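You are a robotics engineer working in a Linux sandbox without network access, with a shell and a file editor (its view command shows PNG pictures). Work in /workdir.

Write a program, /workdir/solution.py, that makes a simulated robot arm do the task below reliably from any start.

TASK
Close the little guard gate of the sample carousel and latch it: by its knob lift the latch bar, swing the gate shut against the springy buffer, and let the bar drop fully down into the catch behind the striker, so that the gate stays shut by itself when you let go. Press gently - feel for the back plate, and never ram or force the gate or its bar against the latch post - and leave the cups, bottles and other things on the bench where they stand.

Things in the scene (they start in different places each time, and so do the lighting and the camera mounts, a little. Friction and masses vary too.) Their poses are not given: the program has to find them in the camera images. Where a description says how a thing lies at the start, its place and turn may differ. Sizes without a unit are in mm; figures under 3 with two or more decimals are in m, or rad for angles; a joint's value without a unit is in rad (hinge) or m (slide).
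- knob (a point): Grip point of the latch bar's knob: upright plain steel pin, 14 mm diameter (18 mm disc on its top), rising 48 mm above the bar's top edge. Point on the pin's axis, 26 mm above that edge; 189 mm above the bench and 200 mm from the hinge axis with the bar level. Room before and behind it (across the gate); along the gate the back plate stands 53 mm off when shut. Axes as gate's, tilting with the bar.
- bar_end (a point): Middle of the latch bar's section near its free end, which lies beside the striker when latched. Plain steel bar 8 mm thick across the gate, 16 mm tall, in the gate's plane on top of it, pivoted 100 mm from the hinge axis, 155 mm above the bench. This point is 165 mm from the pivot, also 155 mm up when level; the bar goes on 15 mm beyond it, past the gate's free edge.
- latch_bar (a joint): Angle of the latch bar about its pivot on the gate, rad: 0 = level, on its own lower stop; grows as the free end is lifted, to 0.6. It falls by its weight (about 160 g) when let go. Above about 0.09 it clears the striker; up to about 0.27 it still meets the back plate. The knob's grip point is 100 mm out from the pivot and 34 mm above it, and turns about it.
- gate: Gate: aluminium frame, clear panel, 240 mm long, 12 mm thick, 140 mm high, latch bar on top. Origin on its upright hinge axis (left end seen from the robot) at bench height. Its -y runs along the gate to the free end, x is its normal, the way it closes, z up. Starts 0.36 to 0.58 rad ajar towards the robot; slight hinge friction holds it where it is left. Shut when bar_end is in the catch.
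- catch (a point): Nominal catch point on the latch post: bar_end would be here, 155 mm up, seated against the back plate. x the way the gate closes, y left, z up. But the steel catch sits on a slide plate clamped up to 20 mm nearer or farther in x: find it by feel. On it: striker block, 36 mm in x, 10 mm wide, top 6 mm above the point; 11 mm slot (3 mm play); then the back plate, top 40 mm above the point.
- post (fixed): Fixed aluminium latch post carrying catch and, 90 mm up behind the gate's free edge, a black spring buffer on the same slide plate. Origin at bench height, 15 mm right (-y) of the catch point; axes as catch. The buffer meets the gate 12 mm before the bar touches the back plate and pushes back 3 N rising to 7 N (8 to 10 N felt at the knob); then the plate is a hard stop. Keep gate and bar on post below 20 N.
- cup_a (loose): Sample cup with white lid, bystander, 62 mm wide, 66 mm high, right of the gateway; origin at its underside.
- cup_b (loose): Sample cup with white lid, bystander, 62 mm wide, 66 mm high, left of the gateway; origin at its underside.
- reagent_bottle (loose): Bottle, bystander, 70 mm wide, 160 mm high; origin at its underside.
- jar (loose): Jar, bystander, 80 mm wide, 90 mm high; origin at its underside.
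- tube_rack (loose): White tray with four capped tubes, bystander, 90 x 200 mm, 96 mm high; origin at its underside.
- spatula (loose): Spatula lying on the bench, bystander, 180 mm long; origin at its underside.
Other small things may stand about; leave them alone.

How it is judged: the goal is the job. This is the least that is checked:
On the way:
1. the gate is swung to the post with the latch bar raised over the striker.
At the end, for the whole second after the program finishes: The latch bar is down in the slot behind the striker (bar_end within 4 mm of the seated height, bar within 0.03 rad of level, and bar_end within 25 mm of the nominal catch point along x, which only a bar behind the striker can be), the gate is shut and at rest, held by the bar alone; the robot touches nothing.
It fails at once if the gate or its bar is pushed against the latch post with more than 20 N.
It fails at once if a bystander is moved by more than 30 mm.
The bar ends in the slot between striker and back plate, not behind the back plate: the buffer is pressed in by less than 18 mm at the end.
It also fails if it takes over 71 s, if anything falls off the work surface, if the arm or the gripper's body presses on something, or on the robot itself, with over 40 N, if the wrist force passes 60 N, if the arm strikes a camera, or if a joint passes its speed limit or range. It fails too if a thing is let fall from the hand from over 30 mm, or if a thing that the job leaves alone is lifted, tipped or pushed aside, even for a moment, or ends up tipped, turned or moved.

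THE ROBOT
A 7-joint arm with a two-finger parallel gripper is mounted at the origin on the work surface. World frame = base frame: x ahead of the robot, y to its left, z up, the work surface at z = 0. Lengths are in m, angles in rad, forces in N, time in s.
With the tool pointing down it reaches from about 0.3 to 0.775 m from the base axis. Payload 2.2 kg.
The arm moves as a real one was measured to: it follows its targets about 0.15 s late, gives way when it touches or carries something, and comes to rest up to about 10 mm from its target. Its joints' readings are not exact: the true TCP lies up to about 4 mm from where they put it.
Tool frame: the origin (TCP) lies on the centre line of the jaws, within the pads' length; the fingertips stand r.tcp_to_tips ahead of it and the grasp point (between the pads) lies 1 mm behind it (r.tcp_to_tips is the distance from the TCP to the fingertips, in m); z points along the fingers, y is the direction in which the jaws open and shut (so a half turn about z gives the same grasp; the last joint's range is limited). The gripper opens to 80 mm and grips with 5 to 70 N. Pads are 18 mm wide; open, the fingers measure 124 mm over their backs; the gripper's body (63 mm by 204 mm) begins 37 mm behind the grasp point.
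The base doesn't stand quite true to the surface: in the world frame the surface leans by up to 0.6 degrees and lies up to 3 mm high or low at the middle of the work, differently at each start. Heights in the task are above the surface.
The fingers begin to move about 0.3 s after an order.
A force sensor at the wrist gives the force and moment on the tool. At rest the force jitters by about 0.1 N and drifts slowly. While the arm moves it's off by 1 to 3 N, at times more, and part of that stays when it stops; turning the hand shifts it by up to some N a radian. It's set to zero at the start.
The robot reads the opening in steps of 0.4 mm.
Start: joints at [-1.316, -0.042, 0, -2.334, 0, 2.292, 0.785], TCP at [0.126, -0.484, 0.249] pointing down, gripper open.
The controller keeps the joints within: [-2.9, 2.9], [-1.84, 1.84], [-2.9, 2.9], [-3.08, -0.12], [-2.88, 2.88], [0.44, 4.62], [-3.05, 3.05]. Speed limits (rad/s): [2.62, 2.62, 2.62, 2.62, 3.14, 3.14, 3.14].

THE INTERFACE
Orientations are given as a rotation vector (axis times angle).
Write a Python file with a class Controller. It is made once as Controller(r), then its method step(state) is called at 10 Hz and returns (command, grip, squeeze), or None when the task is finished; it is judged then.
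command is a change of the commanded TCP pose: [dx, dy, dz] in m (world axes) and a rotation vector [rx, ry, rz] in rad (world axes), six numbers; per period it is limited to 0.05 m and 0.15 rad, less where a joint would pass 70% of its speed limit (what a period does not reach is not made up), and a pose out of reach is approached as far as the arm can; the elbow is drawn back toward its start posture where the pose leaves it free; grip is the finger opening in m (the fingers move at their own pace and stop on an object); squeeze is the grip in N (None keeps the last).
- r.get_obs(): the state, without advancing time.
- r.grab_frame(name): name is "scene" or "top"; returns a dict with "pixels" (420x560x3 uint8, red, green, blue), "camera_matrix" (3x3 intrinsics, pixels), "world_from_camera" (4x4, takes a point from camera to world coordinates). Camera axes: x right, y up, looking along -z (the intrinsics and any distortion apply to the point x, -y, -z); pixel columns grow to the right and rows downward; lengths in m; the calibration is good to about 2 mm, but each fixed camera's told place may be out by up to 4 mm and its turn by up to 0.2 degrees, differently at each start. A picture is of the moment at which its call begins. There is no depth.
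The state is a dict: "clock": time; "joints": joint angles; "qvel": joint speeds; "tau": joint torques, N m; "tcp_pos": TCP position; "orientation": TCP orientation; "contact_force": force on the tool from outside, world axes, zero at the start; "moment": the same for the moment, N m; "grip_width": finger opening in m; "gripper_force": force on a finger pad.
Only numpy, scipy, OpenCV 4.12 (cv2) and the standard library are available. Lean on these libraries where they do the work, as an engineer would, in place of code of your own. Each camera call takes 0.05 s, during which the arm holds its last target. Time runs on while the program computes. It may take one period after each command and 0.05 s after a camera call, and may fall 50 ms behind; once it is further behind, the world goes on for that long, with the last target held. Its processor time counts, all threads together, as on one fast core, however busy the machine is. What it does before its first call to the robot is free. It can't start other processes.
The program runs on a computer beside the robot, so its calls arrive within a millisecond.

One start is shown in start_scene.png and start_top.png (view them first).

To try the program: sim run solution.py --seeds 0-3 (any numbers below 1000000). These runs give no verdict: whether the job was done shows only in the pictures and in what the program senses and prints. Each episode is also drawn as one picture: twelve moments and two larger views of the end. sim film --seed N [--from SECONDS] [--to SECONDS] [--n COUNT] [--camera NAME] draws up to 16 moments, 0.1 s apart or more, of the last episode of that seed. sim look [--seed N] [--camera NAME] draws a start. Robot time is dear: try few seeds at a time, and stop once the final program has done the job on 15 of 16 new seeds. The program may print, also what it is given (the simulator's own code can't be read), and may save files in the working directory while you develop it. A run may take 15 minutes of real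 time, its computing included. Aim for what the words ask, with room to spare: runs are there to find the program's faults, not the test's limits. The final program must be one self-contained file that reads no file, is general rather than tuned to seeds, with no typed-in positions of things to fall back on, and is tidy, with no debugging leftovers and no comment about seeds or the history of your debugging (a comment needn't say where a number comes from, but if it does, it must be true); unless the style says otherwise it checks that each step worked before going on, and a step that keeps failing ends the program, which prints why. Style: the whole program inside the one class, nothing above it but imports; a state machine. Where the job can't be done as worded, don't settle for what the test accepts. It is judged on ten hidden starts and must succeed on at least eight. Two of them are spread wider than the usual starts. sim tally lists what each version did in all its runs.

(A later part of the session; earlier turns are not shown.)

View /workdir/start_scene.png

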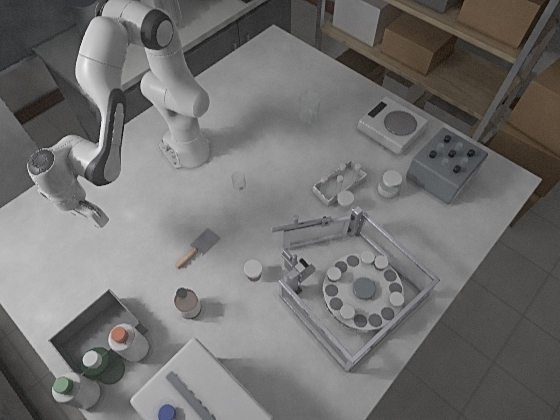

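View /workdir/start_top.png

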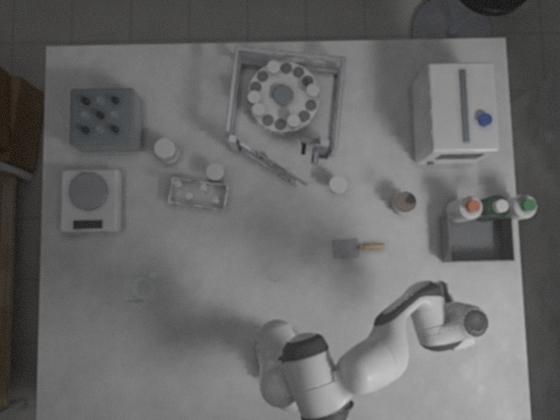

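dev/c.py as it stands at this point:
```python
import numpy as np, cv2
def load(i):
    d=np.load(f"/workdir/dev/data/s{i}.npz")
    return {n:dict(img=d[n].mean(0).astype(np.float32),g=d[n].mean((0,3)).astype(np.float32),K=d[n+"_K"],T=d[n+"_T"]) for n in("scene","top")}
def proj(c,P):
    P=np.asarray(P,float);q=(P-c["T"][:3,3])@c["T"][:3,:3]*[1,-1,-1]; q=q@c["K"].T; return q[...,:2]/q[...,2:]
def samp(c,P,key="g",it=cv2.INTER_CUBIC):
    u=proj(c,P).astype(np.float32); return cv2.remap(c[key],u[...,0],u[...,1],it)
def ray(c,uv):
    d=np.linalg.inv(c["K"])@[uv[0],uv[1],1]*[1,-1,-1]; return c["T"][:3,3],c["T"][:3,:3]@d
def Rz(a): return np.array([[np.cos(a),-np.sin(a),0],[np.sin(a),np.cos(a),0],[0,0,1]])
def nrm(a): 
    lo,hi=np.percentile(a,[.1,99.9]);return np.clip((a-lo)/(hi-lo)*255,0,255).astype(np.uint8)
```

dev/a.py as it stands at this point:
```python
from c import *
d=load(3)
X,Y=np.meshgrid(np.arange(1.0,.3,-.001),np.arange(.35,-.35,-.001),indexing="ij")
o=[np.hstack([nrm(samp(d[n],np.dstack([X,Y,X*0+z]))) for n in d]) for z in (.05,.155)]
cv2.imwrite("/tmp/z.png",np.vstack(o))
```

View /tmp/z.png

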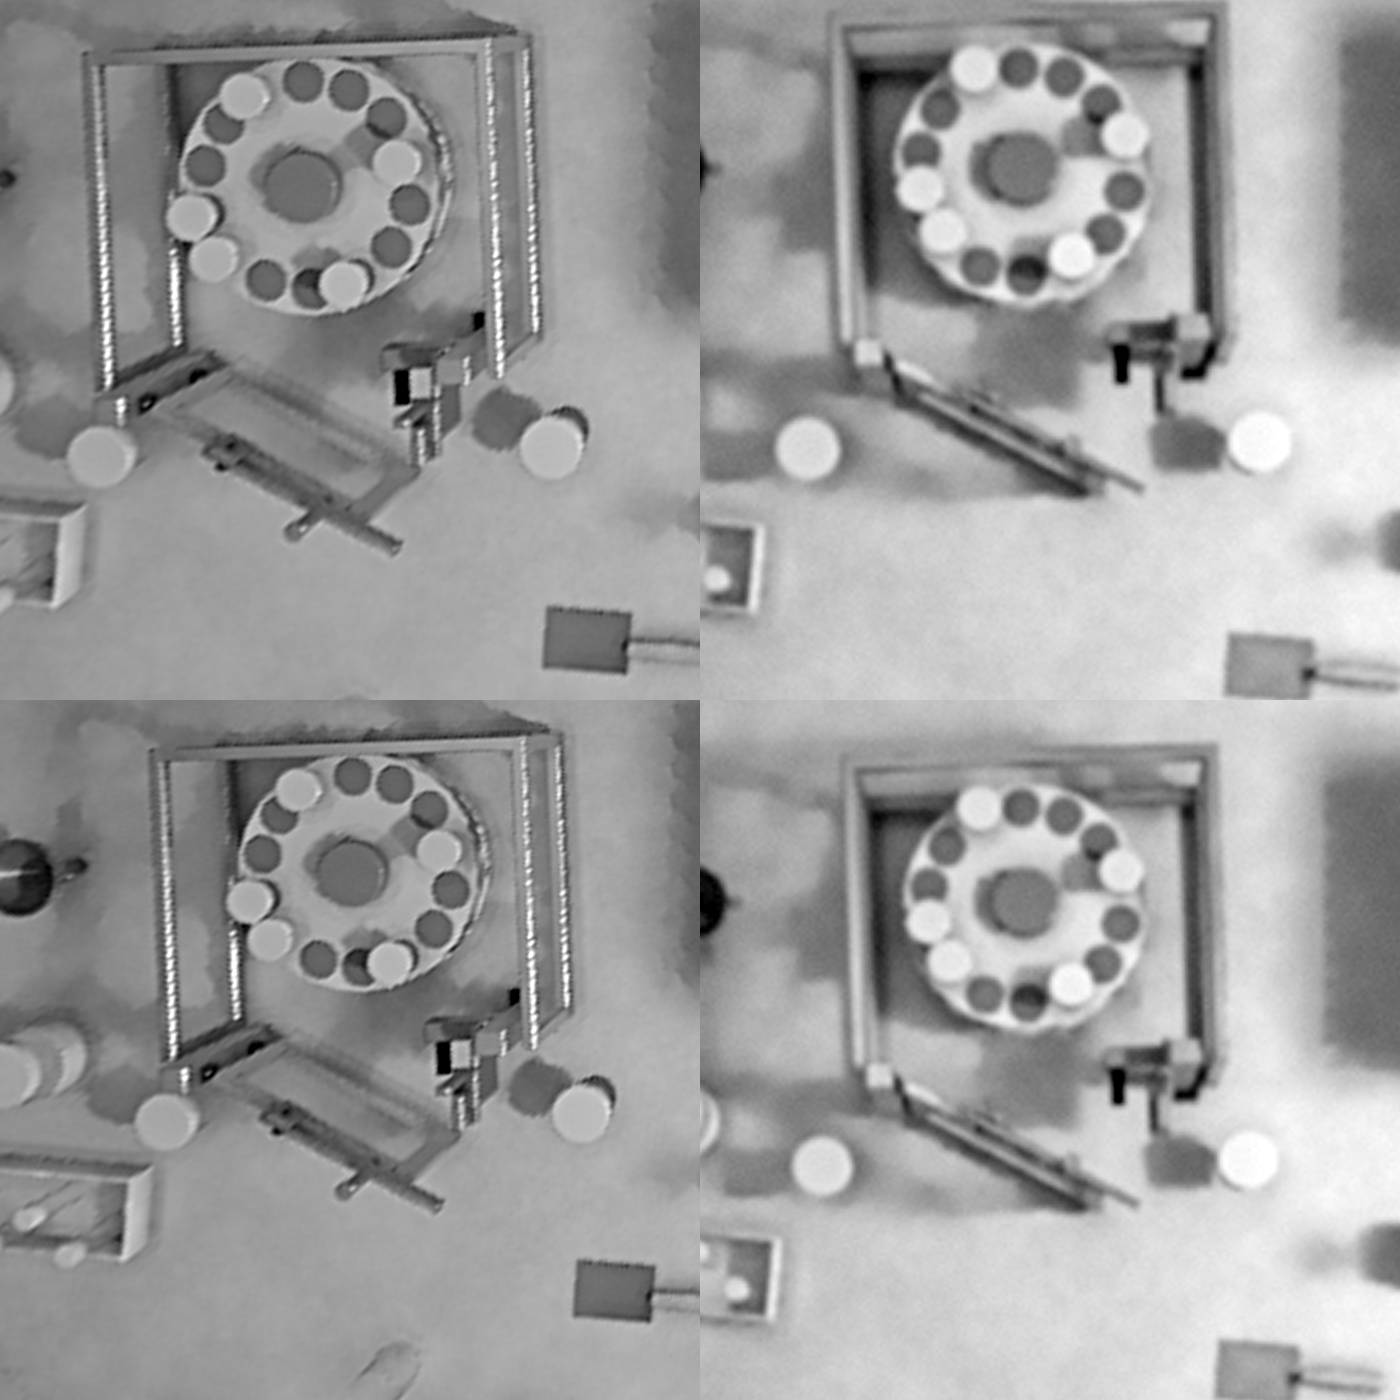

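```bash
cd /workdir/dev; cat > b.py <<'E'
from c import *
from scipy.optimize import minimize
from scipy.ndimage import map_coordinates as mc
import pickle
D=[load(i) for i in range(24)]
for d in D:
    for c in d.values(): c["l"]=cv2.GaussianBlur(np.log(c["g"]+5),(0,0),.7)
LID=[1,4,5,8,11]
def coarse(c):
    s=.004
    X,Y=np.meshgrid(np.arange(.3,1.1,s),np.arange(-.45,.45,s),indexing="ij")
    im=samp(c,np.dstack([X,Y,X*0+.06]),"l")
    u,v=np.meshgrid(np.arange(-31,32)*s,np.arange(-31,32)*s,indexing="ij")
    best=[]
    for a in np.arange(-.7,.7,.04):
        t=np.ones_like(u,np.float32); t[np.hypot(u,v)<.035]=0
        for k in range(14):
            if k not in LID: t[np.hypot(u-.103*np.cos(a+k*np.pi/7),v-.103*np.sin(a+k*np.pi/7))<.019]=0
        r=cv2.matchTemplate(im,cv2.GaussianBlur(t,(0,0),1),cv2.TM_CCOEFF_NORMED);i,j=np.unravel_index(r.argmax(),r.shape)
        best.append((r.max(),X[i+31,0],Y[0,j+31],a))
    return max(best)
th=np.arange(20)*np.pi/10; U=np.c_[np.cos(th),np.sin(th),0*th]
def score(c,p,g):
    R,zh,rh,zl,rl,zc,rc,R2=g
    C=[];r=[];s=[]
    for k in range(14):
        l=k in LID; q=R2 if l else R
        C.append([q*np.cos(p[2]+k*np.pi/7),q*np.sin(p[2]+k*np.pi/7),zl if l else zh]);r.append(rl if l else rh);s.append(-1 if l else 1)
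    C.append([0,0,zc]);r.append(rc);s.append(1)
    C=np.array(C)+[p[0],p[1],0];r=np.array(r)[:,None,None];s=np.array(s)[:,None]
    f=lambda P:mc(c["l"],proj(c,P).transpose(2,0,1)[::-1],order=1)
    return np.tanh(s*(f(C[:,None]+U*(r+.002))-f(C[:,None]+U*(r-.002)))/.25).mean()
g=np.array([.103,.055,.019,.105,.021,.08,.035,.103])
P=[]
for d in D:
    b=coarse(d["top"]);P.append(np.array(b[1:]));print(np.round(b,3))
def nm(f,x,st): return minimize(lambda v:-f(v),x,method="Nelder-Mead",options=dict(initial_simplex=np.vstack([x,x+np.diag(st)]),xatol=5e-5,fatol=1e-4))
for it in range(3):
    P=[nm(lambda p:sum(score(c,p,g) for c in d.values()),p,[.004,.004,.03]).x for d,p in zip(D,P)]
    g=nm(lambda g:sum(score(c,p,g) for d,p in zip(D,P) for c in d.values()),g,[.002,.008,.002,.008,.002,.008,.002,.002]).x;print(g.round(4))
PP=[{n:nm(lambda p:score(c,p,g),p,[.003,.003,.02]).x for n,c in d.items()} for d,p in zip(D,P)]
for d,p in zip(D,PP): print(p["top"].round(3),((p["scene"]-p["top"])*1000).round(1),[round(score(d[n],p[n],g),2) for n in d])
print(np.mean([p["scene"]-p["top"] for p in PP],0),np.std([p["scene"]-p["top"] for p in PP],0))
pickle.dump((PP,g),open("pp.pk","wb"))
E
time python3 b.py
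```

```text
[ 0.611  0.78  -0.066 -0.18 ]
[ 0.798  0.792 -0.138 -0.18 ]
[ 0.59   0.884 -0.09  -0.18 ]
[0.527 0.828 0.026 0.02 ]
[ 0.595  0.748 -0.106 -0.18 ]
[ 0.651  0.736  0.082 -0.1  ]
[ 0.61   0.776 -0.09  -0.06 ]
[ 0.658  0.816  0.13  -0.1  ]
[ 0.617  0.86  -0.046 -0.18 ]
[ 0.511  0.768 -0.05   0.1  ]
[ 0.598  0.868 -0.006 -0.14 ]
[ 0.613  0.764  0.058 -0.18 ]
[ 0.621  0.844  0.062 -0.14 ]
[ 0.638  0.856  0.102 -0.1  ]
[ 0.541  0.744 -0.078  0.14 ]
[ 0.664  0.804  0.002 -0.18 ]
[ 0.511  0.844 -0.154 -0.06 ]
[ 0.579  0.852 -0.078 -0.06 ]
[ 0.559  0.848  0.054 -0.18 ]
[ 0.627  0.8   -0.07  -0.18 ]
[ 0.618  0.852 -0.078  0.02 ]
[ 0.549  0.86  -0.066 -0.18 ]
[0.611 0.852 0.002 0.06 ]
[ 0.579  0.804  0.03  -0.14 ]
[0.1022 0.0672 0.0191 0.099  0.0216 0.0764 0.0391 0.1028]
[0.1021 0.0709 0.0196 0.1004 0.0219 0.0804 0.0389 0.1026]
[0.102  0.0734 0.0196 0.1028 0.0219 0.0829 0.0388 0.1025]
[ 0.776 -0.065 -0.196] [-11.4   2.7  -0.6] [np.float64(0.67), np.float64(0.55)]
[ 0.787 -0.137 -0.172] [ 4.4 -8.4 -3.7] [np.float64(0.68), np.float64(0.5)]
[ 0.878 -0.087 -0.164] [-9.7  5.1  0.4] [np.float64(0.74), np.float64(0.55)]
[0.821 0.027 0.034] [-3.5  4.3  5.2] [np.float64(0.67), np.float64(0.49)]
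[ 0.742 -0.103 -0.17 ] [-2.4  6.1  2.5] [np.float64(0.7), np.float64(0.54)]
[ 0.733  0.081 -0.089] [-2.7 -0.1  5.3] [np.float64(0.69), np.float64(0.54)]
[ 0.77  -0.09  -0.047] [ 0.3  5.1 -2.4] [np.float64(0.66), np.float64(0.46)]
[ 0.81   0.128 -0.11 ] [-5.1  4.8  2. ] [np.float64(0.68), np.float64(0.56)]
[ 0.853 -0.047 -0.18 ] [ 3.6 -1.3 -1.3] [np.float64(0.65), np.float64(0.5)]
[ 0.762 -0.051  0.11 ] [-7.7  4.3  1.9] [np.float64(0.65), np.float64(0.49)]
[ 0.862 -0.004 -0.143] [3.  4.8 1.6] [np.float64(0.67), np.float64(0.52)]
[ 0.76   0.057 -0.185] [ 0.3 -1.7 -1.1] [np.float64(0.72), np.float64(0.55)]
[ 0.837  0.063 -0.129] [-0.6 -2.7  3.3] [np.float64(0.71), np.float64(0.53)]
[ 0.851  0.101 -0.095] [-5.4 -1.2 -0.4] [np.float64(0.71), np.float64(0.5)]
[ 0.742 -0.078  0.145] [-1.7  3.   2.4] [np.float64(0.64), np.float64(0.52)]
[ 0.798  0.001 -0.183] [ 2.2 -2.2  2. ] [np.float64(0.7), np.float64(0.5)]
[ 0.84  -0.153 -0.061] [ 0.5 10.5  0.3] [np.float64(0.73), np.float64(0.51)]
[ 0.847 -0.076 -0.054] [ 6.4 -4.2  4.5] [np.float64(0.73), np.float64(0.49)]
[ 0.841  0.054 -0.167] [ 0.8  1.3 -0.9] [np.float64(0.64), np.float64(0.48)]
[ 0.797 -0.067 -0.175] [-8.4 -1.9  0.1] [np.float64(0.76), np.float64(0.57)]
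[ 0.847 -0.076  0.011] [ 0.1  3.9 -0.3] [np.float64(0.74), np.float64(0.57)]
[ 0.855 -0.064 -0.164] [-6.3 -2.  -3.4] [np.float64(0.7), np.float64(0.48)]
[0.844 0.005 0.058] [-4.5  3.3  1.5] [np.float64(0.69), np.float64(0.56)]
[ 0.799  0.031 -0.157] [-5.5  8.6  1.1] [np.float64(0.68), np.float64(0.52)]
[-0.00221643  0.00176523  0.00083733] [0.00456014 0.00427601 0.00236351]

real	0m8.780s
user	0m9.061s
sys	0m0.232s
```

```bash
cd /workdir/dev; cat >> b.py <<'E'
for it in range(4):
    dm=np.mean([p["scene"]-p["top"] for p in PP],0); dz=(dm[:2]@[-.45,.42])/(.45**2+.42**2)
    g[[1,3,5]]+=dz
    PP=[{n:nm(lambda p:score(c,p,g),p[n],[.003,.003,.02]).x for n,c in d.items()} for d,p in zip(D,PP)]
    ix=[0,2,3,4,5,6,7]
    def f(v):
        h=g.copy();h[ix]=v;return sum(score(d[n],p[n],h) for d,p in zip(D,PP) for n in d)
    g[ix]=nm(f,g[ix],[.002]*7).x;print("G",g.round(4),dm)
pickle.dump((PP,g),open("pp.pk","wb"))
E
python3 b.py | grep G
cat > a.py <<'E'
from c import *
import pickle
PP,g=pickle.load(open("pp.pk","rb"));D=[load(i) for i in range(24)]
X,Y=np.meshgrid(np.arange(.2,-.35,-.0007),np.arange(.25,-.25,-.0007),indexing="ij")
o=[]
for z in (.09,.14):
  r=[]
  for n in("scene","top"):
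    a=nrm(np.mean([np.log(5+samp(d[n],np.dstack([X,Y,X*0+z])@Rz(p[n][2]).T+[*p[n][:2],0]).clip(0)) for d,p in zip(D,PP)],0))
    a=cv2.cvtColor(a,cv2.COLOR_GRAY2BGR)
    for v in np.arange(-.35,.26,.05):
        i=int(round((.2-v)/.0007));j=int(round((.25-v)/.0007))
        cv2.putText(a,"%d"%round(v*1000),(0,i),0,.4,(0,0,255));cv2.putText(a,"%d"%round(v*1000),(j,12),0,.4,(0,0,255))
        for w in np.arange(-.25,.26,.05): cv2.circle(a,(int(round((.25-w)/.0007)),i),1,(0,0,255),-1)
    r.append(a)
  o.append(np.hstack(r))
cv2.imwrite("/tmp/z.png",np.vstack(o))
E
python3 a.py
```

View /tmp/z.png

```text
G [0.1017 0.078  0.0195 0.1075 0.022  0.0877 0.0385 0.1022] [-0.00221643  0.00176523  0.00083733]
G [0.1017 0.078  0.0195 0.1075 0.022  0.0876 0.0385 0.1022] [-0.00018194 -0.00021952  0.00082549]
G [0.1017 0.0779 0.0195 0.1075 0.022  0.0876 0.0385 0.1022] [-0.00015519 -0.0002311   0.00078305]
G [0.1017 0.0779 0.0195 0.1074 0.022  0.0876 0.0385 0.1022] [-0.00017952 -0.00020462  0.00072485]
```

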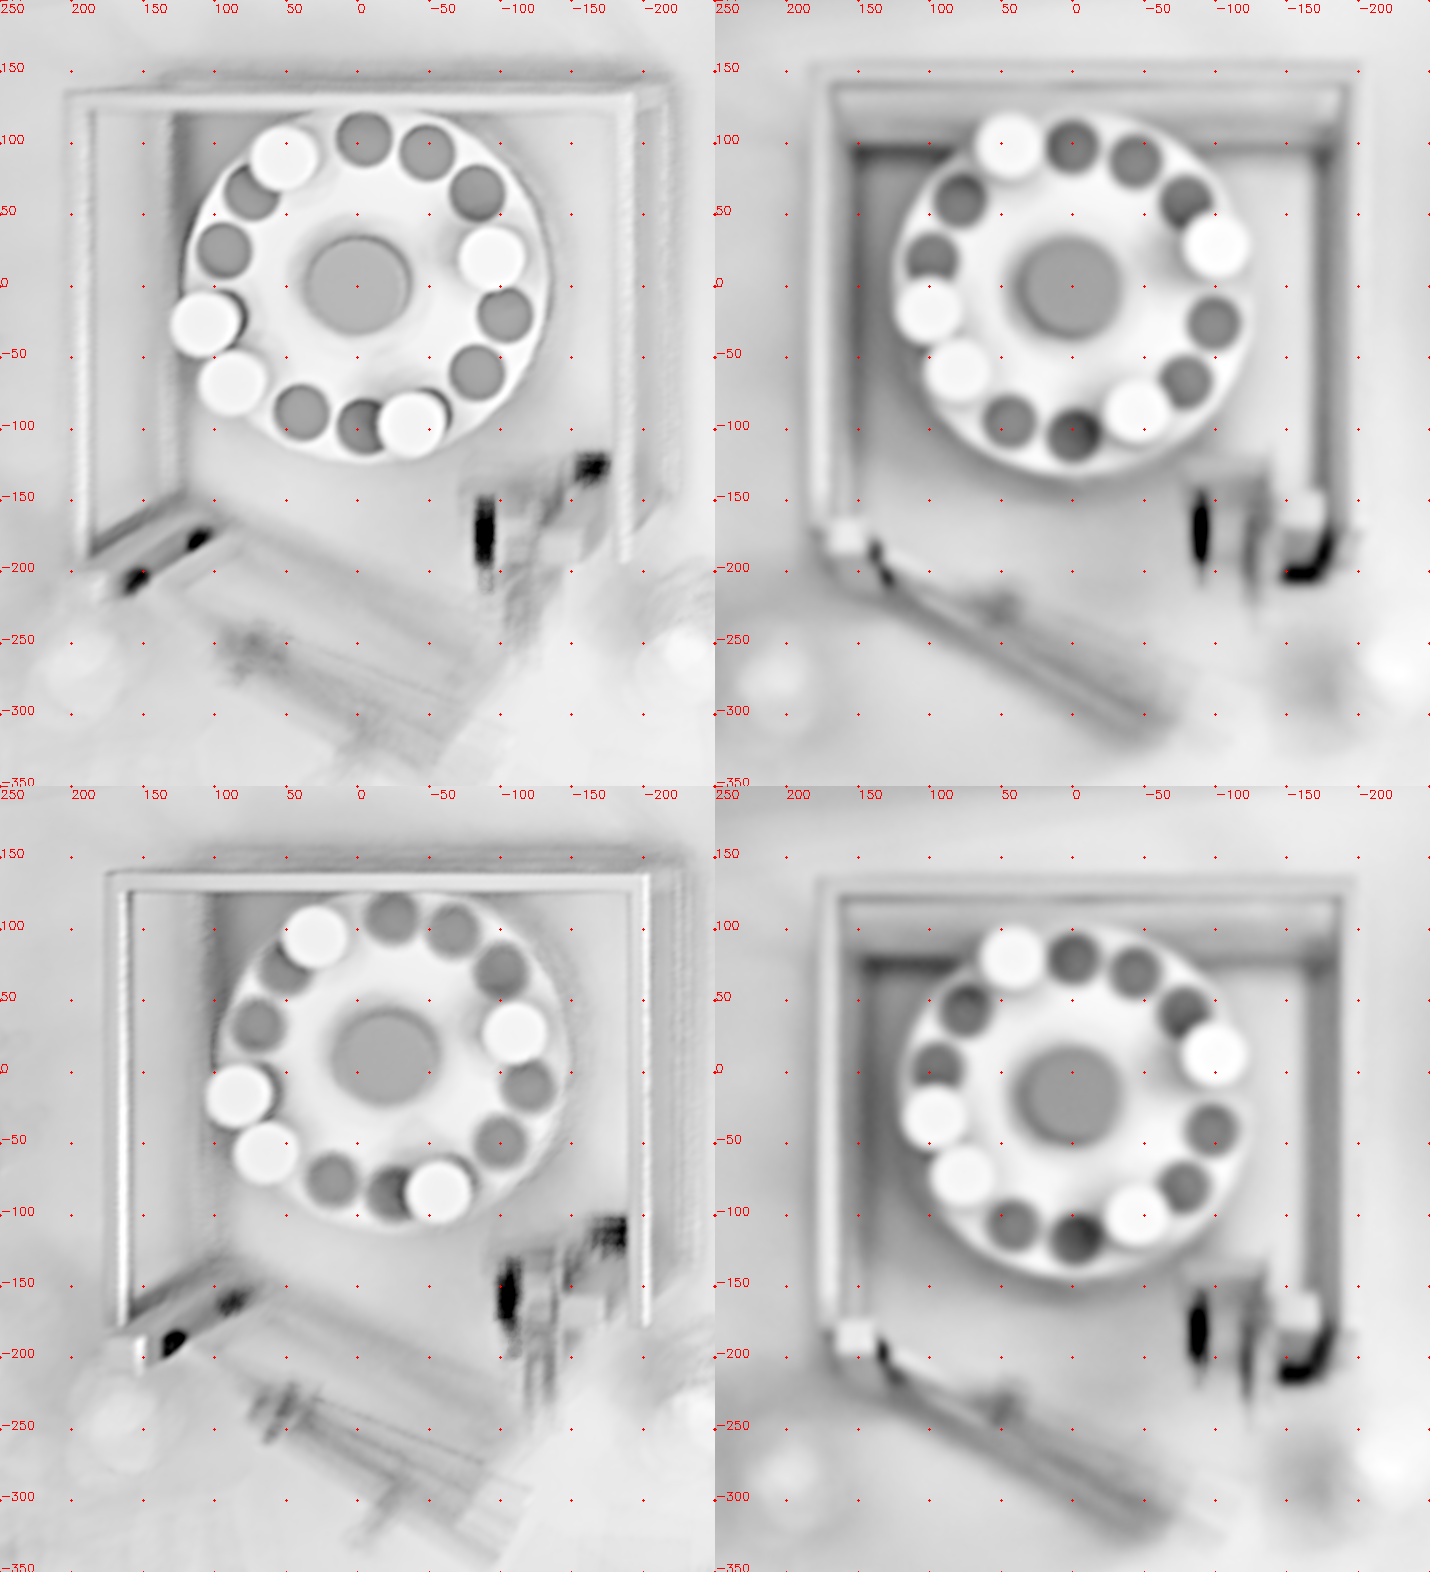

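```bash
cd /workdir/dev; cat > g.py <<'E'
from c import *
import pickle
from scipy.optimize import minimize
from scipy.ndimage import map_coordinates as mc
PP,g=pickle.load(open("pp.pk","rb"));D=[load(i) for i in range(24)]
for d in D:
    for c in d.values(): c["l"]=cv2.GaussianBlur(np.log(c["g"]+5),(0,0),.5)
def W(p,h,a,P): return (P@Rz(-a).T+[h[0],h[1],0])@Rz(p[2]).T+[p[0],p[1],0]
def segs(n):
    if n=="scene": return [((-.004,-.12,.163),(-.004,-.19,.163)),((-.004,-.21,.163),(-.004,-.28,.163)),((.004,-.245,.147),(.004,-.28,.147)),((.004,-.12,.147),(.004,-.24,.147)),((0,-.28,.147),(0,-.28,.163)),
      ((0,-.193,.17),(0,-.193,.205)),((0,-.207,.17),(0,-.207,.205))]
    return [((.004,-.12,.163),(.004,-.28,.163)),((-.004,-.245,.147),(-.004,-.28,.147))]
def sc(c,n,p,h,a):
    o=[]
    for A,B in segs(n):
        A,B=np.array(A),np.array(B);P=np.linspace(A,B,int(np.linalg.norm(A-B)/.004)+1)
        u=proj(c,W(p,h,a,P));t=u[-1]-u[0];t/=np.linalg.norm(t);nn=np.array([-t[1],t[0]])*.8
        f=lambda u:mc(c["l"],u.T[::-1],order=1)
        o.append(abs(np.tanh((f(u+nn)-f(u-nn))/.2).sum()))
    return sum(o)
h=np.array([-.190,.136]);A=np.arange(.2,.75,.003)
def nm(f,x,st): return minimize(lambda v:-f(v),x,method="Nelder-Mead",options=dict(initial_simplex=np.vstack([x,x+np.diag(st)]),xatol=5e-5,fatol=1e-3))
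an=[]
for d,p in zip(D,PP):
    s={n:np.array([sc(d[n],n,p[n],h,a) for a in A]) for n in d}
    t=s["scene"]+s["top"];an.append(A[t.argmax()]);print([round(A[v.argmax()],3) for v in(s["scene"],s["top"],t)],t.max().round(1),t[abs(A-an[-1])>.05].max().round(1))
pickle.dump(an,open("an.pk","wb"))
Y,Z=np.meshgrid(np.arange(.03,-.31,-.0003),np.arange(.24,-.02,-.0003))
a=nrm(np.mean([np.log(5+samp(d["scene"],W(p["scene"],h,a,np.dstack([Y*0,Y,Z]))).clip(0)) for d,p,a in zip(D,PP,an)],0))
a=cv2.cvtColor(a,8)
for y in np.arange(0,-.31,-.02):
  for z in np.arange(.003,.24,.016): cv2.circle(a,(int((.03-y)/.0003),int((.24-z)/.0003)),1,(0,0,255),-1)
  cv2.putText(a,"%d"%round(y*1e3),(int((.03-y)/.0003),12),0,.4,(0,0,255))
for z in np.arange(.003,.24,.016): cv2.putText(a,"%d"%round(z*1e3),(0,int((.24-z)/.0003)),0,.4,(0,0,255))
Y,X=np.meshgrid(np.arange(.03,-.31,-.0003),np.arange(.06,-.08,-.0003))
b=cv2.cvtColor(nrm(np.mean([np.log(5+samp(d["top"],W(p["top"],h,a,np.dstack([X,Y,Y*0+.16]))).clip(0)) for d,p,a in zip(D,PP,an)],0)),8)
for y in np.arange(0,-.31,-.02):
  for x in (-.02,0,.02):cv2.circle(b,(int((.03-y)/.0003),int((.06-x)/.0003)),1,(0,0,255),-1)
cv2.imwrite("/tmp/z.png",np.vstack([a,b]))
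E
python3 g.py
```

View /tmp/z.png

```text
[np.float64(0.482), np.float64(0.485), np.float64(0.482)] 84.0 42.0
[np.float64(0.545), np.float64(0.536), np.float64(0.542)] 114.0 52.5
[np.float64(0.422), np.float64(0.419), np.float64(0.422)] 116.1 52.1
[np.float64(0.515), np.float64(0.53), np.float64(0.521)] 94.8 48.3
[np.float64(0.557), np.float64(0.551), np.float64(0.554)] 113.1 57.5
[np.float64(0.374), np.float64(0.362), np.float64(0.371)] 115.8 47.7
[np.float64(0.521), np.float64(0.524), np.float64(0.521)] 85.9 45.6
[np.float64(0.551), np.float64(0.539), np.float64(0.548)] 96.8 45.5
[np.float64(0.446), np.float64(0.446), np.float64(0.446)] 83.4 34.9
[np.float64(0.368), np.float64(0.362), np.float64(0.368)] 118.0 42.9
[np.float64(0.446), np.float64(0.452), np.float64(0.446)] 88.4 39.4
[np.float64(0.572), np.float64(0.569), np.float64(0.569)] 108.9 48.6
[np.float64(0.56), np.float64(0.569), np.float64(0.563)] 76.6 46.4
[np.float64(0.569), np.float64(0.563), np.float64(0.566)] 105.4 49.5
[np.float64(0.47), np.float64(0.464), np.float64(0.467)] 114.0 44.7
[np.float64(0.461), np.float64(0.47), np.float64(0.464)] 104.3 49.2
[np.float64(0.38), np.float64(0.386), np.float64(0.38)] 66.5 40.3
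[np.float64(0.53), np.float64(0.518), np.float64(0.527)] 98.2 44.1
[np.float64(0.47), np.float64(0.47), np.float64(0.47)] 89.7 38.5
[np.float64(0.416), np.float64(0.428), np.float64(0.419)] 103.8 53.6
[np.float64(0.521), np.float64(0.518), np.float64(0.521)] 97.6 40.9
[np.float64(0.584), np.float64(0.572), np.float64(0.581)] 105.2 53.1
[np.float64(0.374), np.float64(0.395), np.float64(0.38)] 61.7 31.3
[np.float64(0.515), np.float64(0.53), np.float64(0.533)] 80.1 43.4
```

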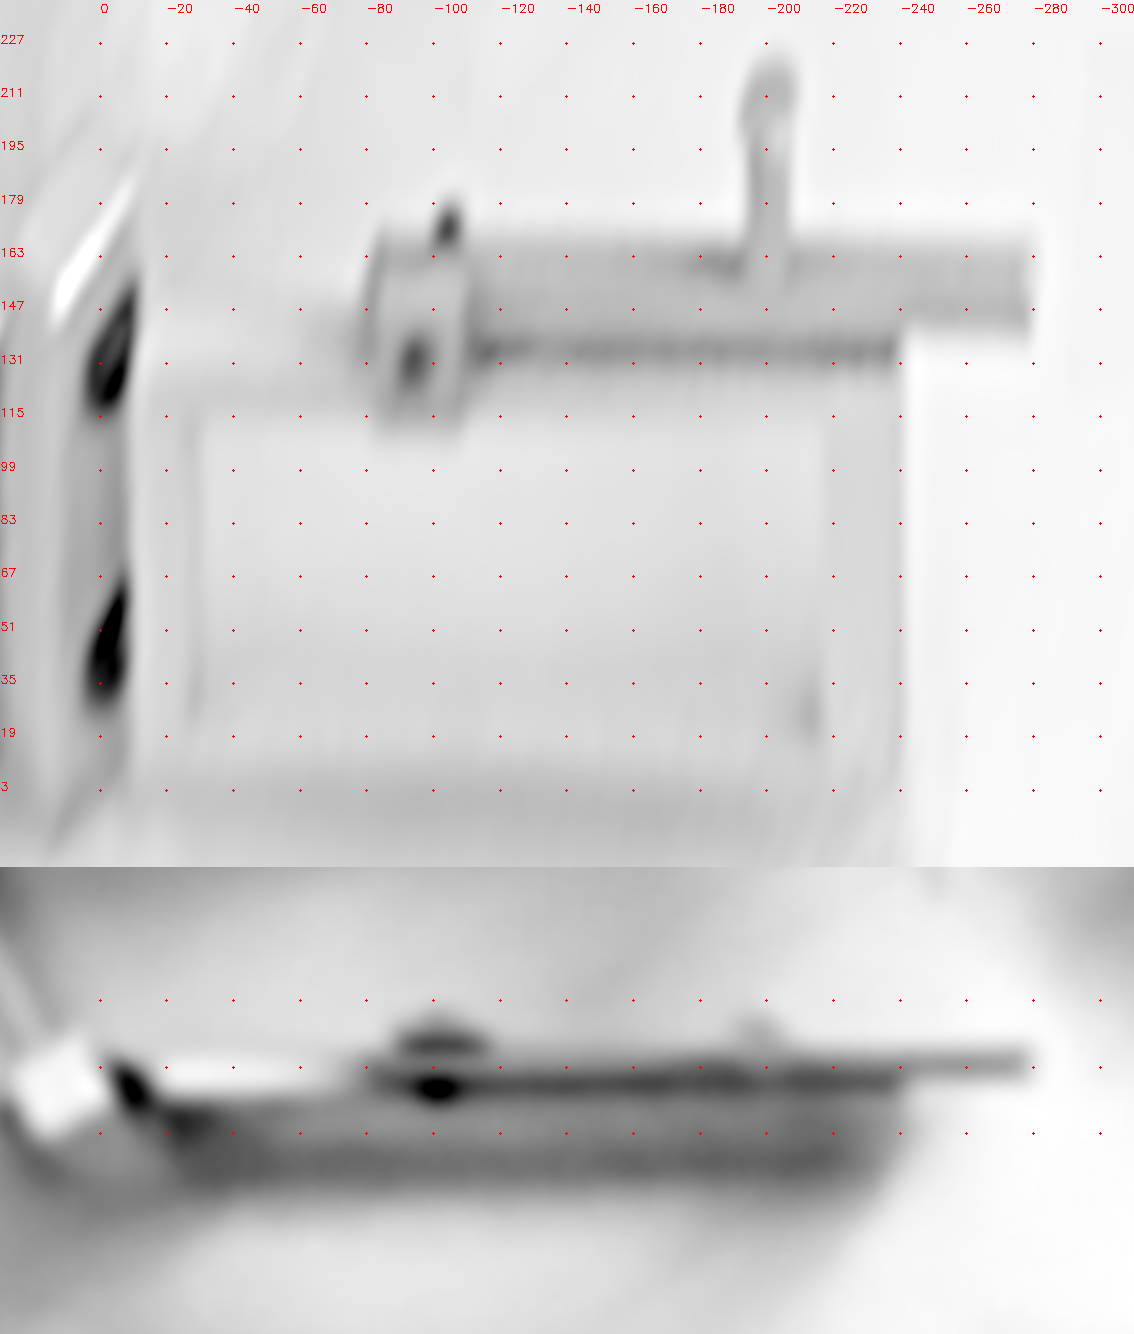

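```bash
cd /workdir; cat > solution.py <<'E'
import cv2
import numpy as np
from scipy.ndimage import map_coordinates
from scipy.optimize import minimize
from scipy.spatial.transform import Rotation


class Controller:
    """Shuts and latches the carousel's guard gate.

    The carousel is fixed to the guard, so its pattern of wells and lids gives
    the hinge's place in both cameras; the bar's edges give the gate's angle.
    Touch does the rest. Each state is a method, called once per period.

    Gate axes: x across the gate (the way it closes), y towards the hinge, z up.
    "Heading" is the world yaw of the gate's x axis.
    """

    DT = 0.1

    # Carousel, measured from the camera images. Circles are (radius, height).
    STATIONS = 14
    LIDDED = (1, 4, 5, 8, 11)
    RING = 0.102
    WELL = (0.0195, 0.078)
    LID = (0.022, 0.1075)
    HUB = (0.0385, 0.0875)
    CAROUSEL_TO_HINGE = np.array([-0.190, 0.136, 0.0])

    # Gate and latch.
    PIVOT = np.array([0.0, -0.100, 0.155])
    PIVOT_TO_KNOB = np.array([0.0, -0.100, 0.034])
    KNOB_RADIUS = 0.200
    PIN = 0.014
    RAISED = 0.18
    SLIDE = 0.020 / 0.265
    BUFFER = 0.012 / 0.265

    OPEN = 0.060
    SQUEEZE = 30.0

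    def __init__(self, r):
        self.r = r
        self.state, self.ticks = "look", 0
        self.finished = False
        self.grip, self.squeeze = 0.08, self.SQUEEZE
        obs = r.get_obs()
        self.sent_pos = np.array(obs["tcp_pos"])
        self.sent_rot = Rotation.from_rotvec(obs["orientation"])
        self.ref_pos, self.ref_rot = self.sent_pos.copy(), self.sent_rot
        self.trim_pos, self.trim_rot = np.zeros(3), np.zeros(3)
        self.past = [(self.ref_pos, self.ref_rot)] * 2
        self.tare = np.zeros(3)

    # ---------------------------------------------------------- state machine

    def step(self, state):
        self.pos = np.array(state["tcp_pos"])
        self.rot = Rotation.from_rotvec(state["orientation"])
        self.force = np.array(state["contact_force"]) - self.tare
        self.width = state["grip_width"]
        following = getattr(self, self.state)()
        self.ticks += 1
        if following:
            self.state, self.ticks = following, 0
        if self.finished:
            return None
        self.past = self.past[1:] + [(self.ref_pos.copy(), self.ref_rot)]
        pos = self.ref_pos + self.trim_pos
        rot = Rotation.from_rotvec(self.trim_rot) * self.ref_rot
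        command = np.r_[pos - self.sent_pos, (rot * self.sent_rot.inv()).as_rotvec()]
        self.sent_pos, self.sent_rot = pos, rot
        return command, self.grip, self.squeeze

    @property
    def elapsed(self):
        return self.ticks * self.DT

    def look(self):
        self.locate()
        self.tilt = 0.0
        return "travel"

    def travel(self):
        if self.glide(self.knob() + [0, 0, 0.10], self.hand(along=True), 3.0):
            return "descend"

    def descend(self):
        done = self.glide(self.knob(), self.hand(along=True), 1.8)
        self.servo()
        if self.elapsed > 3.5:
            return "gauge"

    def gauge(self):
        if self.ticks == 0:
            self.tare += self.force
            self.grip, self.squeeze = 0.0, 15.0
        if self.elapsed > 2.5:
            e = self.in_gate(self.pos - self.knob())
            print("gauge", e, self.width, self.in_gate(self.force))
            self.hinge += self.yaw(self.heading).apply([0, e[1], 0])
            self.grip = self.OPEN
            return "unpinch"

    def unpinch(self):
        if self.elapsed > 1.0:
            return "turn"

    def turn(self):
        self.glide(self.knob(), self.hand(), 2.0)
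        self.servo()
        if self.elapsed > 3.5:
            return "grasp"

    def grasp(self):
        if self.ticks == 0:
            self.tare += self.force
            self.grip, self.squeeze = 0.0, self.SQUEEZE
        if self.elapsed > 2.0:
            return "lift"

    def lift(self):
        self.tilt = min(self.RAISED, self.tilt + 0.012)
        self.ref_pos, self.ref_rot = self.knob(), self.hand()
        self.servo([0, 0, 1])
        if self.elapsed > 2.5:
            return "swing"

    def swing(self):
        near = self.shut - self.SLIDE - self.BUFFER - 0.03
        self.heading = min(near, self.heading + 0.015)
        self.ref_pos, self.ref_rot = self.knob(), self.hand()
        self.servo([0, 0, 1])
        if self.heading >= near:
            return "feel"

    def feel(self):
        self.heading += 0.004
        self.ref_pos, self.ref_rot = self.knob(), self.hand()
        self.servo([0, 0, 1])
        if -self.in_gate(self.force)[0] > 14 or self.elapsed > 12:
            return "hold"

    def hold(self):
        if self.elapsed > 1:
            return "lower"

    def lower(self):
        self.tilt = max(0.0, self.tilt - 0.008)
        self.ref_pos, self.ref_rot = self.knob(), self.hand()
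        self.servo([0, 0, 1])
        if self.elapsed > 3.5:
            return "ease"

    def ease(self):
        self.heading -= 0.004
        self.ref_pos, self.ref_rot = self.knob(), self.hand()
        if -self.in_gate(self.force)[0] < 0 or self.elapsed > 5:
            return "release"

    def release(self):
        self.grip = 0.045
        if self.elapsed > 1.2:
            return "withdraw"

    def withdraw(self):
        if self.glide(self.knob() + [0, 0, 0.10], self.hand(), 1.5):
            self.finished = True

    # ----------------------------------------------------------------- motion

    @staticmethod
    def yaw(angle):
        return Rotation.from_euler("z", angle)

    def in_gate(self, vector):
        return self.yaw(-self.heading).apply(vector)

    def knob(self):
        arm = Rotation.from_euler("x", -self.tilt).apply(self.PIVOT_TO_KNOB)
        return self.hinge + self.yaw(self.heading).apply(self.PIVOT + arm)

    def hand(self, along=False):
        down = Rotation.from_euler("xz", [np.pi, 0.0 if along else np.pi / 2])
        return Rotation.from_euler("xz", [-self.tilt, self.heading]) * down

    def glide(self, pos, rot, seconds):
        if self.ticks == 0:
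            self.origin = self.ref_pos.copy(), self.ref_rot
        pos0, rot0 = self.origin
        share = min(1.0, (self.elapsed + self.DT) / seconds)
        s = 0.5 - 0.5 * np.cos(np.pi * share)
        self.ref_pos = pos0 + s * (pos - pos0)
        self.ref_rot = Rotation.from_rotvec(s * (rot * rot0.inv()).as_rotvec()) * rot0
        return share >= 1.0

    def servo(self, axes=(1, 1, 1)):
        pos, rot = self.past[0]
        error = self.yaw(self.heading).apply(self.in_gate(pos - self.pos) * axes)
        self.trim_pos = np.clip(self.trim_pos + 0.2 * error, -0.02, 0.02)
        self.trim_rot = np.clip(self.trim_rot + 0.1 * (rot * self.rot.inv()).as_rotvec(), -0.06, 0.06)

    # ----------------------------------------------------------------- vision

    def view(self, name):
        """A camera's calibration with its log brightness, averaged over 3 frames."""
        frames = [self.r.grab_frame(name) for _ in range(3)]
        grey = np.mean([f["pixels"] for f in frames], axis=(0, 3), dtype=np.float32)
        return {
            "name": name,
            "image": cv2.GaussianBlur(np.log(grey + 5), (0, 0), 0.6),
            "matrix": np.array(frames[0]["camera_matrix"]),
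            "pose": np.array(frames[0]["world_from_camera"]),
        }

    @staticmethod
    def project(view, points):
        local = (points - view["pose"][:3, 3]) @ view["pose"][:3, :3] * [1, -1, -1]
        pixels = local @ view["matrix"].T
        return pixels[..., :2] / pixels[..., 2:]

    @staticmethod
    def sample(view, pixels):
        return map_coordinates(view["image"], [pixels[..., 1], pixels[..., 0]], order=1, mode="nearest")

    def circles(self, yaw):
        """The carousel's discs as rows of x, y, radius, height, +1 if dark or -1 if light."""
        rows = [(0.0, 0.0, *self.HUB, 1)]
        for k in range(self.STATIONS):
            angle = yaw + 2 * np.pi * k / self.STATIONS
            look = (*self.LID, -1) if k in self.LIDDED else (*self.WELL, 1)
            rows.append((self.RING * np.cos(angle), self.RING * np.sin(angle), *look))
        return np.array(rows)

    def carousel_candidates(self, view):
        """Best x, y, yaw guesses from matching the dark discs in a plan view of the bench."""
        cell, half = 0.004, 31
        xs, ys = np.arange(0.3, 1.2, cell), np.arange(-0.6, 0.6, cell)
        x, y = np.meshgrid(xs, ys, indexing="ij")
        plan = self.sample(view, self.project(view, np.dstack([x, y, np.full_like(x, self.WELL[1])])))
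        u, v = np.mgrid[-half:half + 1, -half:half + 1] * cell
        found = []
        for yaw in np.arange(-0.8, 0.8, 0.05):
            template = np.ones(u.shape, np.float32)
            for cx, cy, radius, _, dark in self.circles(yaw):
                if dark > 0:
                    template[np.hypot(u - cx, v - cy) < radius] = 0
            match = cv2.matchTemplate(plan, cv2.GaussianBlur(template, (0, 0), 1), cv2.TM_CCOEFF_NORMED)
            _, score, _, (j, i) = cv2.minMaxLoc(match)
            found.append((score, xs[i + half], ys[j + half], yaw))
        return np.array(sorted(found, reverse=True))[:3, 1:]

    def fit_carousel(self, view, guess):
        """Refines x, y, yaw on the discs' rims; returns (edge score, pose)."""
        angles = np.linspace(0, 2 * np.pi, 20, endpoint=False)
        rim = np.c_[np.cos(angles), np.sin(angles), np.zeros_like(angles)]

        def cost(pose):
            discs = self.circles(pose[2])
            centres = np.c_[discs[:, :2] + pose[:2], discs[:, 3]][:, None]
            outer, inner = (
                self.sample(view, self.project(view, centres + rim * (discs[:, 2, None, None] + gap)))
                for gap in (0.002, -0.002))
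            return -np.tanh(discs[:, 4:] * (outer - inner) / 0.25).mean()

        simplex = np.vstack([guess, guess + np.diag([0.005, 0.005, 0.03])])
        fit = minimize(cost, guess, method="Nelder-Mead",
                       options={"initial_simplex": simplex, "xatol": 1e-4, "fatol": 1e-3})
        return -fit.fun, fit.x

    def hinge_from(self, carousel):
        return np.r_[carousel[:2], 0.0] + self.yaw(carousel[2]).apply(self.CAROUSEL_TO_HINGE)

    def gate_scores(self, view, carousel, angles):
        """How well the bar's and the knob's outlines fit, for each angle from shut."""
        if view["name"] == "scene":
            edges = [(-4, -120, 163, -4, -190, 163), (-4, -210, 163, -4, -280, 163),
                     (4, -120, 147, 4, -240, 147), (4, -245, 147, 4, -280, 147),
                     (0, -280, 147, 0, -280, 163),
                     (0, -193, 170, 0, -193, 205), (0, -207, 170, 0, -207, 205)]
        else:
            edges = [(4, -120, 163, 4, -280, 163), (-4, -245, 147, -4, -280, 147)]
        turns = self.yaw((carousel[2] + angles)[:, None]).as_matrix().transpose(0, 2, 1)
        total = np.zeros(len(angles))
        for start, end in np.reshape(edges, (-1, 2, 3)) / 1000:
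            points = np.linspace(start, end, int(np.linalg.norm(end - start) / 0.004) + 1)
            pixels = self.project(view, points @ turns + self.hinge_from(carousel))
            run = pixels[:, -1:] - pixels[:, :1]
            side = 0.8 * run[..., ::-1] * [-1, 1] / np.linalg.norm(run, axis=2, keepdims=True)
            contrast = self.sample(view, pixels + side) - self.sample(view, pixels - side)
            total += np.abs(np.tanh(contrast / 0.2).sum(axis=1))
        return total

    def locate(self):
        """Finds the hinge and the gate's heading; returns what went wrong, if anything."""
        views = [self.view("scene"), self.view("top")]
        guesses = np.vstack([self.carousel_candidates(view) for view in views])
        fits = [max((self.fit_carousel(view, guess) for guess in guesses), key=lambda fit: fit[0])
                for view in views]
        poses = np.array([pose for _, pose in fits])
        angles = np.arange(-0.85, -0.15, 0.002)
        scores = sum(self.gate_scores(view, pose, angles) for view, pose in zip(views, poses))
        ajar = angles[scores.argmax()]
        self.diag = [f[0] for f in fits], poses, ajar, scores.max(), scores[abs(angles - ajar) > 0.05].max()
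        carousel = poses.mean(axis=0)
        self.hinge = self.hinge_from(carousel)
        self.shut = carousel[2]
        self.heading = self.shut + ajar
E
cat > dev/wrap.py <<'E'

_Base = Controller
class Controller(_Base):
    def step(self, s):
        import pickle, time
        if not hasattr(self, "log"): self.log = []; self.fn = "/workdir/dev/logs/%d.pk" % time.time_ns()
        st = self.state
        out = super().step(s)
        self.log.append(dict(s, st=st, ref=self.ref_pos.copy(), sent=self.sent_pos.copy(), rerr=(self.rot*self.ref_rot.inv()).as_rotvec(), tare=self.tare.copy(),
            **{k: np.copy(getattr(self, k, 0)) for k in ("heading", "shut", "hinge", "tilt")}))
        if out is None or st != self.state or len(self.log) % 10 == 0: pickle.dump(self.log, open(self.fn, "wb"))
        return out
E
cat > dev/show.py <<'E'
import pickle,glob,sys,numpy as np
from c import Rz
L=pickle.load(open(sorted(glob.glob("/workdir/dev/logs/*"))[int(sys.argv[1])],"rb"))
ev=int(sys.argv[2]); only=sys.argv[3:]
f=lambda v,k=1,p=1:" ".join("%6.*f"%(p,x*k) for x in v)
print("t state | tang(mm from nominal shut) radius z | sent-pos (gate) | F gate | rerr mrad | w")
for l in L[::ev]:
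    if only and l["st"] not in only: continue
    R=Rz(float(l["heading"]));d=l["tcp_pos"]-l["hinge"];a=np.arctan2(d[0],-d[1])-l["shut"]
    print("%5.1f %-8s"%(l["clock"],l["st"]),f([a*.2,np.hypot(*d[:2]),l["tcp_pos"][2]],1e3),"|",f((l["sent"]-l["tcp_pos"])@R,1e3),"|",f((l["contact_force"]-l["tare"])@R),"|",f(l["rerr"]@R,1e3,0),"| %.1f"%(l["grip_width"]*1e3))
E
cat > dev/go.sh <<'E'
cd /workdir; mkdir -p dev/logs; cat solution.py dev/wrap.py > dev/logged.py; sim run dev/logged.py --seeds $1
E
cat > dev/vt.py <<'E'
import sys,time,glob,numpy as np
sys.path.insert(0,"/workdir")
from solution import Controller
class R:
    def __init__(s,i): s.d=dict(np.load(f"/workdir/dev/data/s{i}.npz"));s.k=0
    def get_obs(s): return dict(tcp_pos=np.zeros(3),orientation=np.zeros(3))
    def grab_frame(s,n): s.k+=1;return dict(pixels=s.d[n][s.k%4],camera_matrix=s.d[n+"_K"],world_from_camera=s.d[n+"_T"])
if __name__=="__main__":
  for i in range(24):
    c=Controller(R(i));t=time.process_time();e=c.locate();d=c.diag
    print(i,e,np.round(d[0],2),((d[1][0]-d[1][1])*1e3).round(1),np.round(d[2:],3),c.knob().round(3) if not setattr(c,"tilt",0) else 0,round(time.process_time()-t,2))
E
python3 dev/vt.py
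```

```text
0 None [0.71 0.57] [-9.2  0.8 -1.4] [-0.482 83.242 40.895] [ 0.484 -0.05   0.189] 0.27
1 None [0.71 0.52] [  6.5 -10.3  -3.5] [ -0.542 111.167  52.108] [ 0.494 -0.126  0.189] 0.24
2 None [0.77 0.57] [-7.6  3.1 -0.1] [ -0.422 112.088  52.767] [ 0.597 -0.087  0.189] 0.25
3 None [0.7  0.52] [-1.4  2.3  4.2] [-0.522 93.188 47.478] [ 0.531 -0.02   0.189] 0.27
4 None [0.74 0.56] [-0.3  4.3  2.9] [ -0.554 111.032  56.513] [ 0.444 -0.085  0.189] 0.26
5 None [0.73 0.56] [-0.6 -2.3  6. ] [ -0.372 111.324  52.888] [0.466 0.052 0.189] 0.25
6 None [0.7  0.48] [ 2.3  3.3 -2.1] [-0.524 80.727 46.329] [ 0.478 -0.112  0.189] 0.25
7 None [0.71 0.58] [-3.   2.6  1. ] [-0.548 93.025 47.92 ] [0.511 0.126 0.189] 0.25
8 None [0.68 0.52] [ 5.6 -3.2 -1.1] [-0.446 79.414 36.103] [ 0.575 -0.042  0.189] 0.25
9 None [0.69 0.51] [-5.5  2.2  1.6] [ -0.368 114.229  45.919] [ 0.504 -0.129  0.189] 0.25
10 None [0.7  0.54] [4.9 2.8 1.5] [-0.448 87.449 39.899] [ 0.583 -0.007  0.189] 0.34
11 None [0.74 0.57] [ 2.4 -3.6 -0.7] [ -0.572 104.31   49.005] [0.461 0.078 0.189] 0.24
12 None [0.74 0.55] [ 1.4 -4.7  2.7] [-0.562 72.66  47.176] [0.538 0.065 0.189] 0.24
13 None [0.74 0.52] [-3.5 -3.3 -0.3] [ -0.568 101.034  49.777] [0.549 0.095 0.189] 0.24
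14 None [0.68 0.55] [0.4 1.1 2.1] [ -0.468 109.016  45.325] [ 0.47  -0.161  0.189] 0.23
15 None [0.73 0.52] [ 4.3 -4.4  2.2] [ -0.464 101.447  47.804] [0.516 0.007 0.189] 0.26
16 None [0.76 0.53] [ 2.6  8.6 -0.1] [-0.38  63.14  41.805] [ 0.573 -0.182  0.189] 0.26
17 None [0.76 0.51] [ 8.3 -6.2  4. ] [-0.526 93.265 43.521] [ 0.558 -0.1    0.189] 0.24
18 None [0.67 0.5 ] [ 2.7 -0.8 -0.3] [-0.47  85.513 40.701] [0.558 0.059 0.189] 0.24
19 None [0.79 0.59] [-6.3 -3.8 -0.5] [ -0.42  102.168  52.893] [ 0.517 -0.068  0.189] 0.24
20 None [0.77 0.59] [ 2.1  1.9 -0.8] [-0.522 93.906 41.412] [ 0.557 -0.115  0.189] 0.25
21 None [0.74 0.5 ] [-4.3 -4.1 -3.3] [ -0.58  101.354  54.467] [ 0.55  -0.047  0.189] 0.27
22 None [0.72 0.58] [-2.4  1.4  1.3] [-0.38  59.722 32.661] [ 0.581 -0.06   0.189] 0.24
23 None [0.72 0.54] [-3.4  6.6  0.3] [-0.52  77.677 43.211] [0.504 0.042 0.189] 0.25
```

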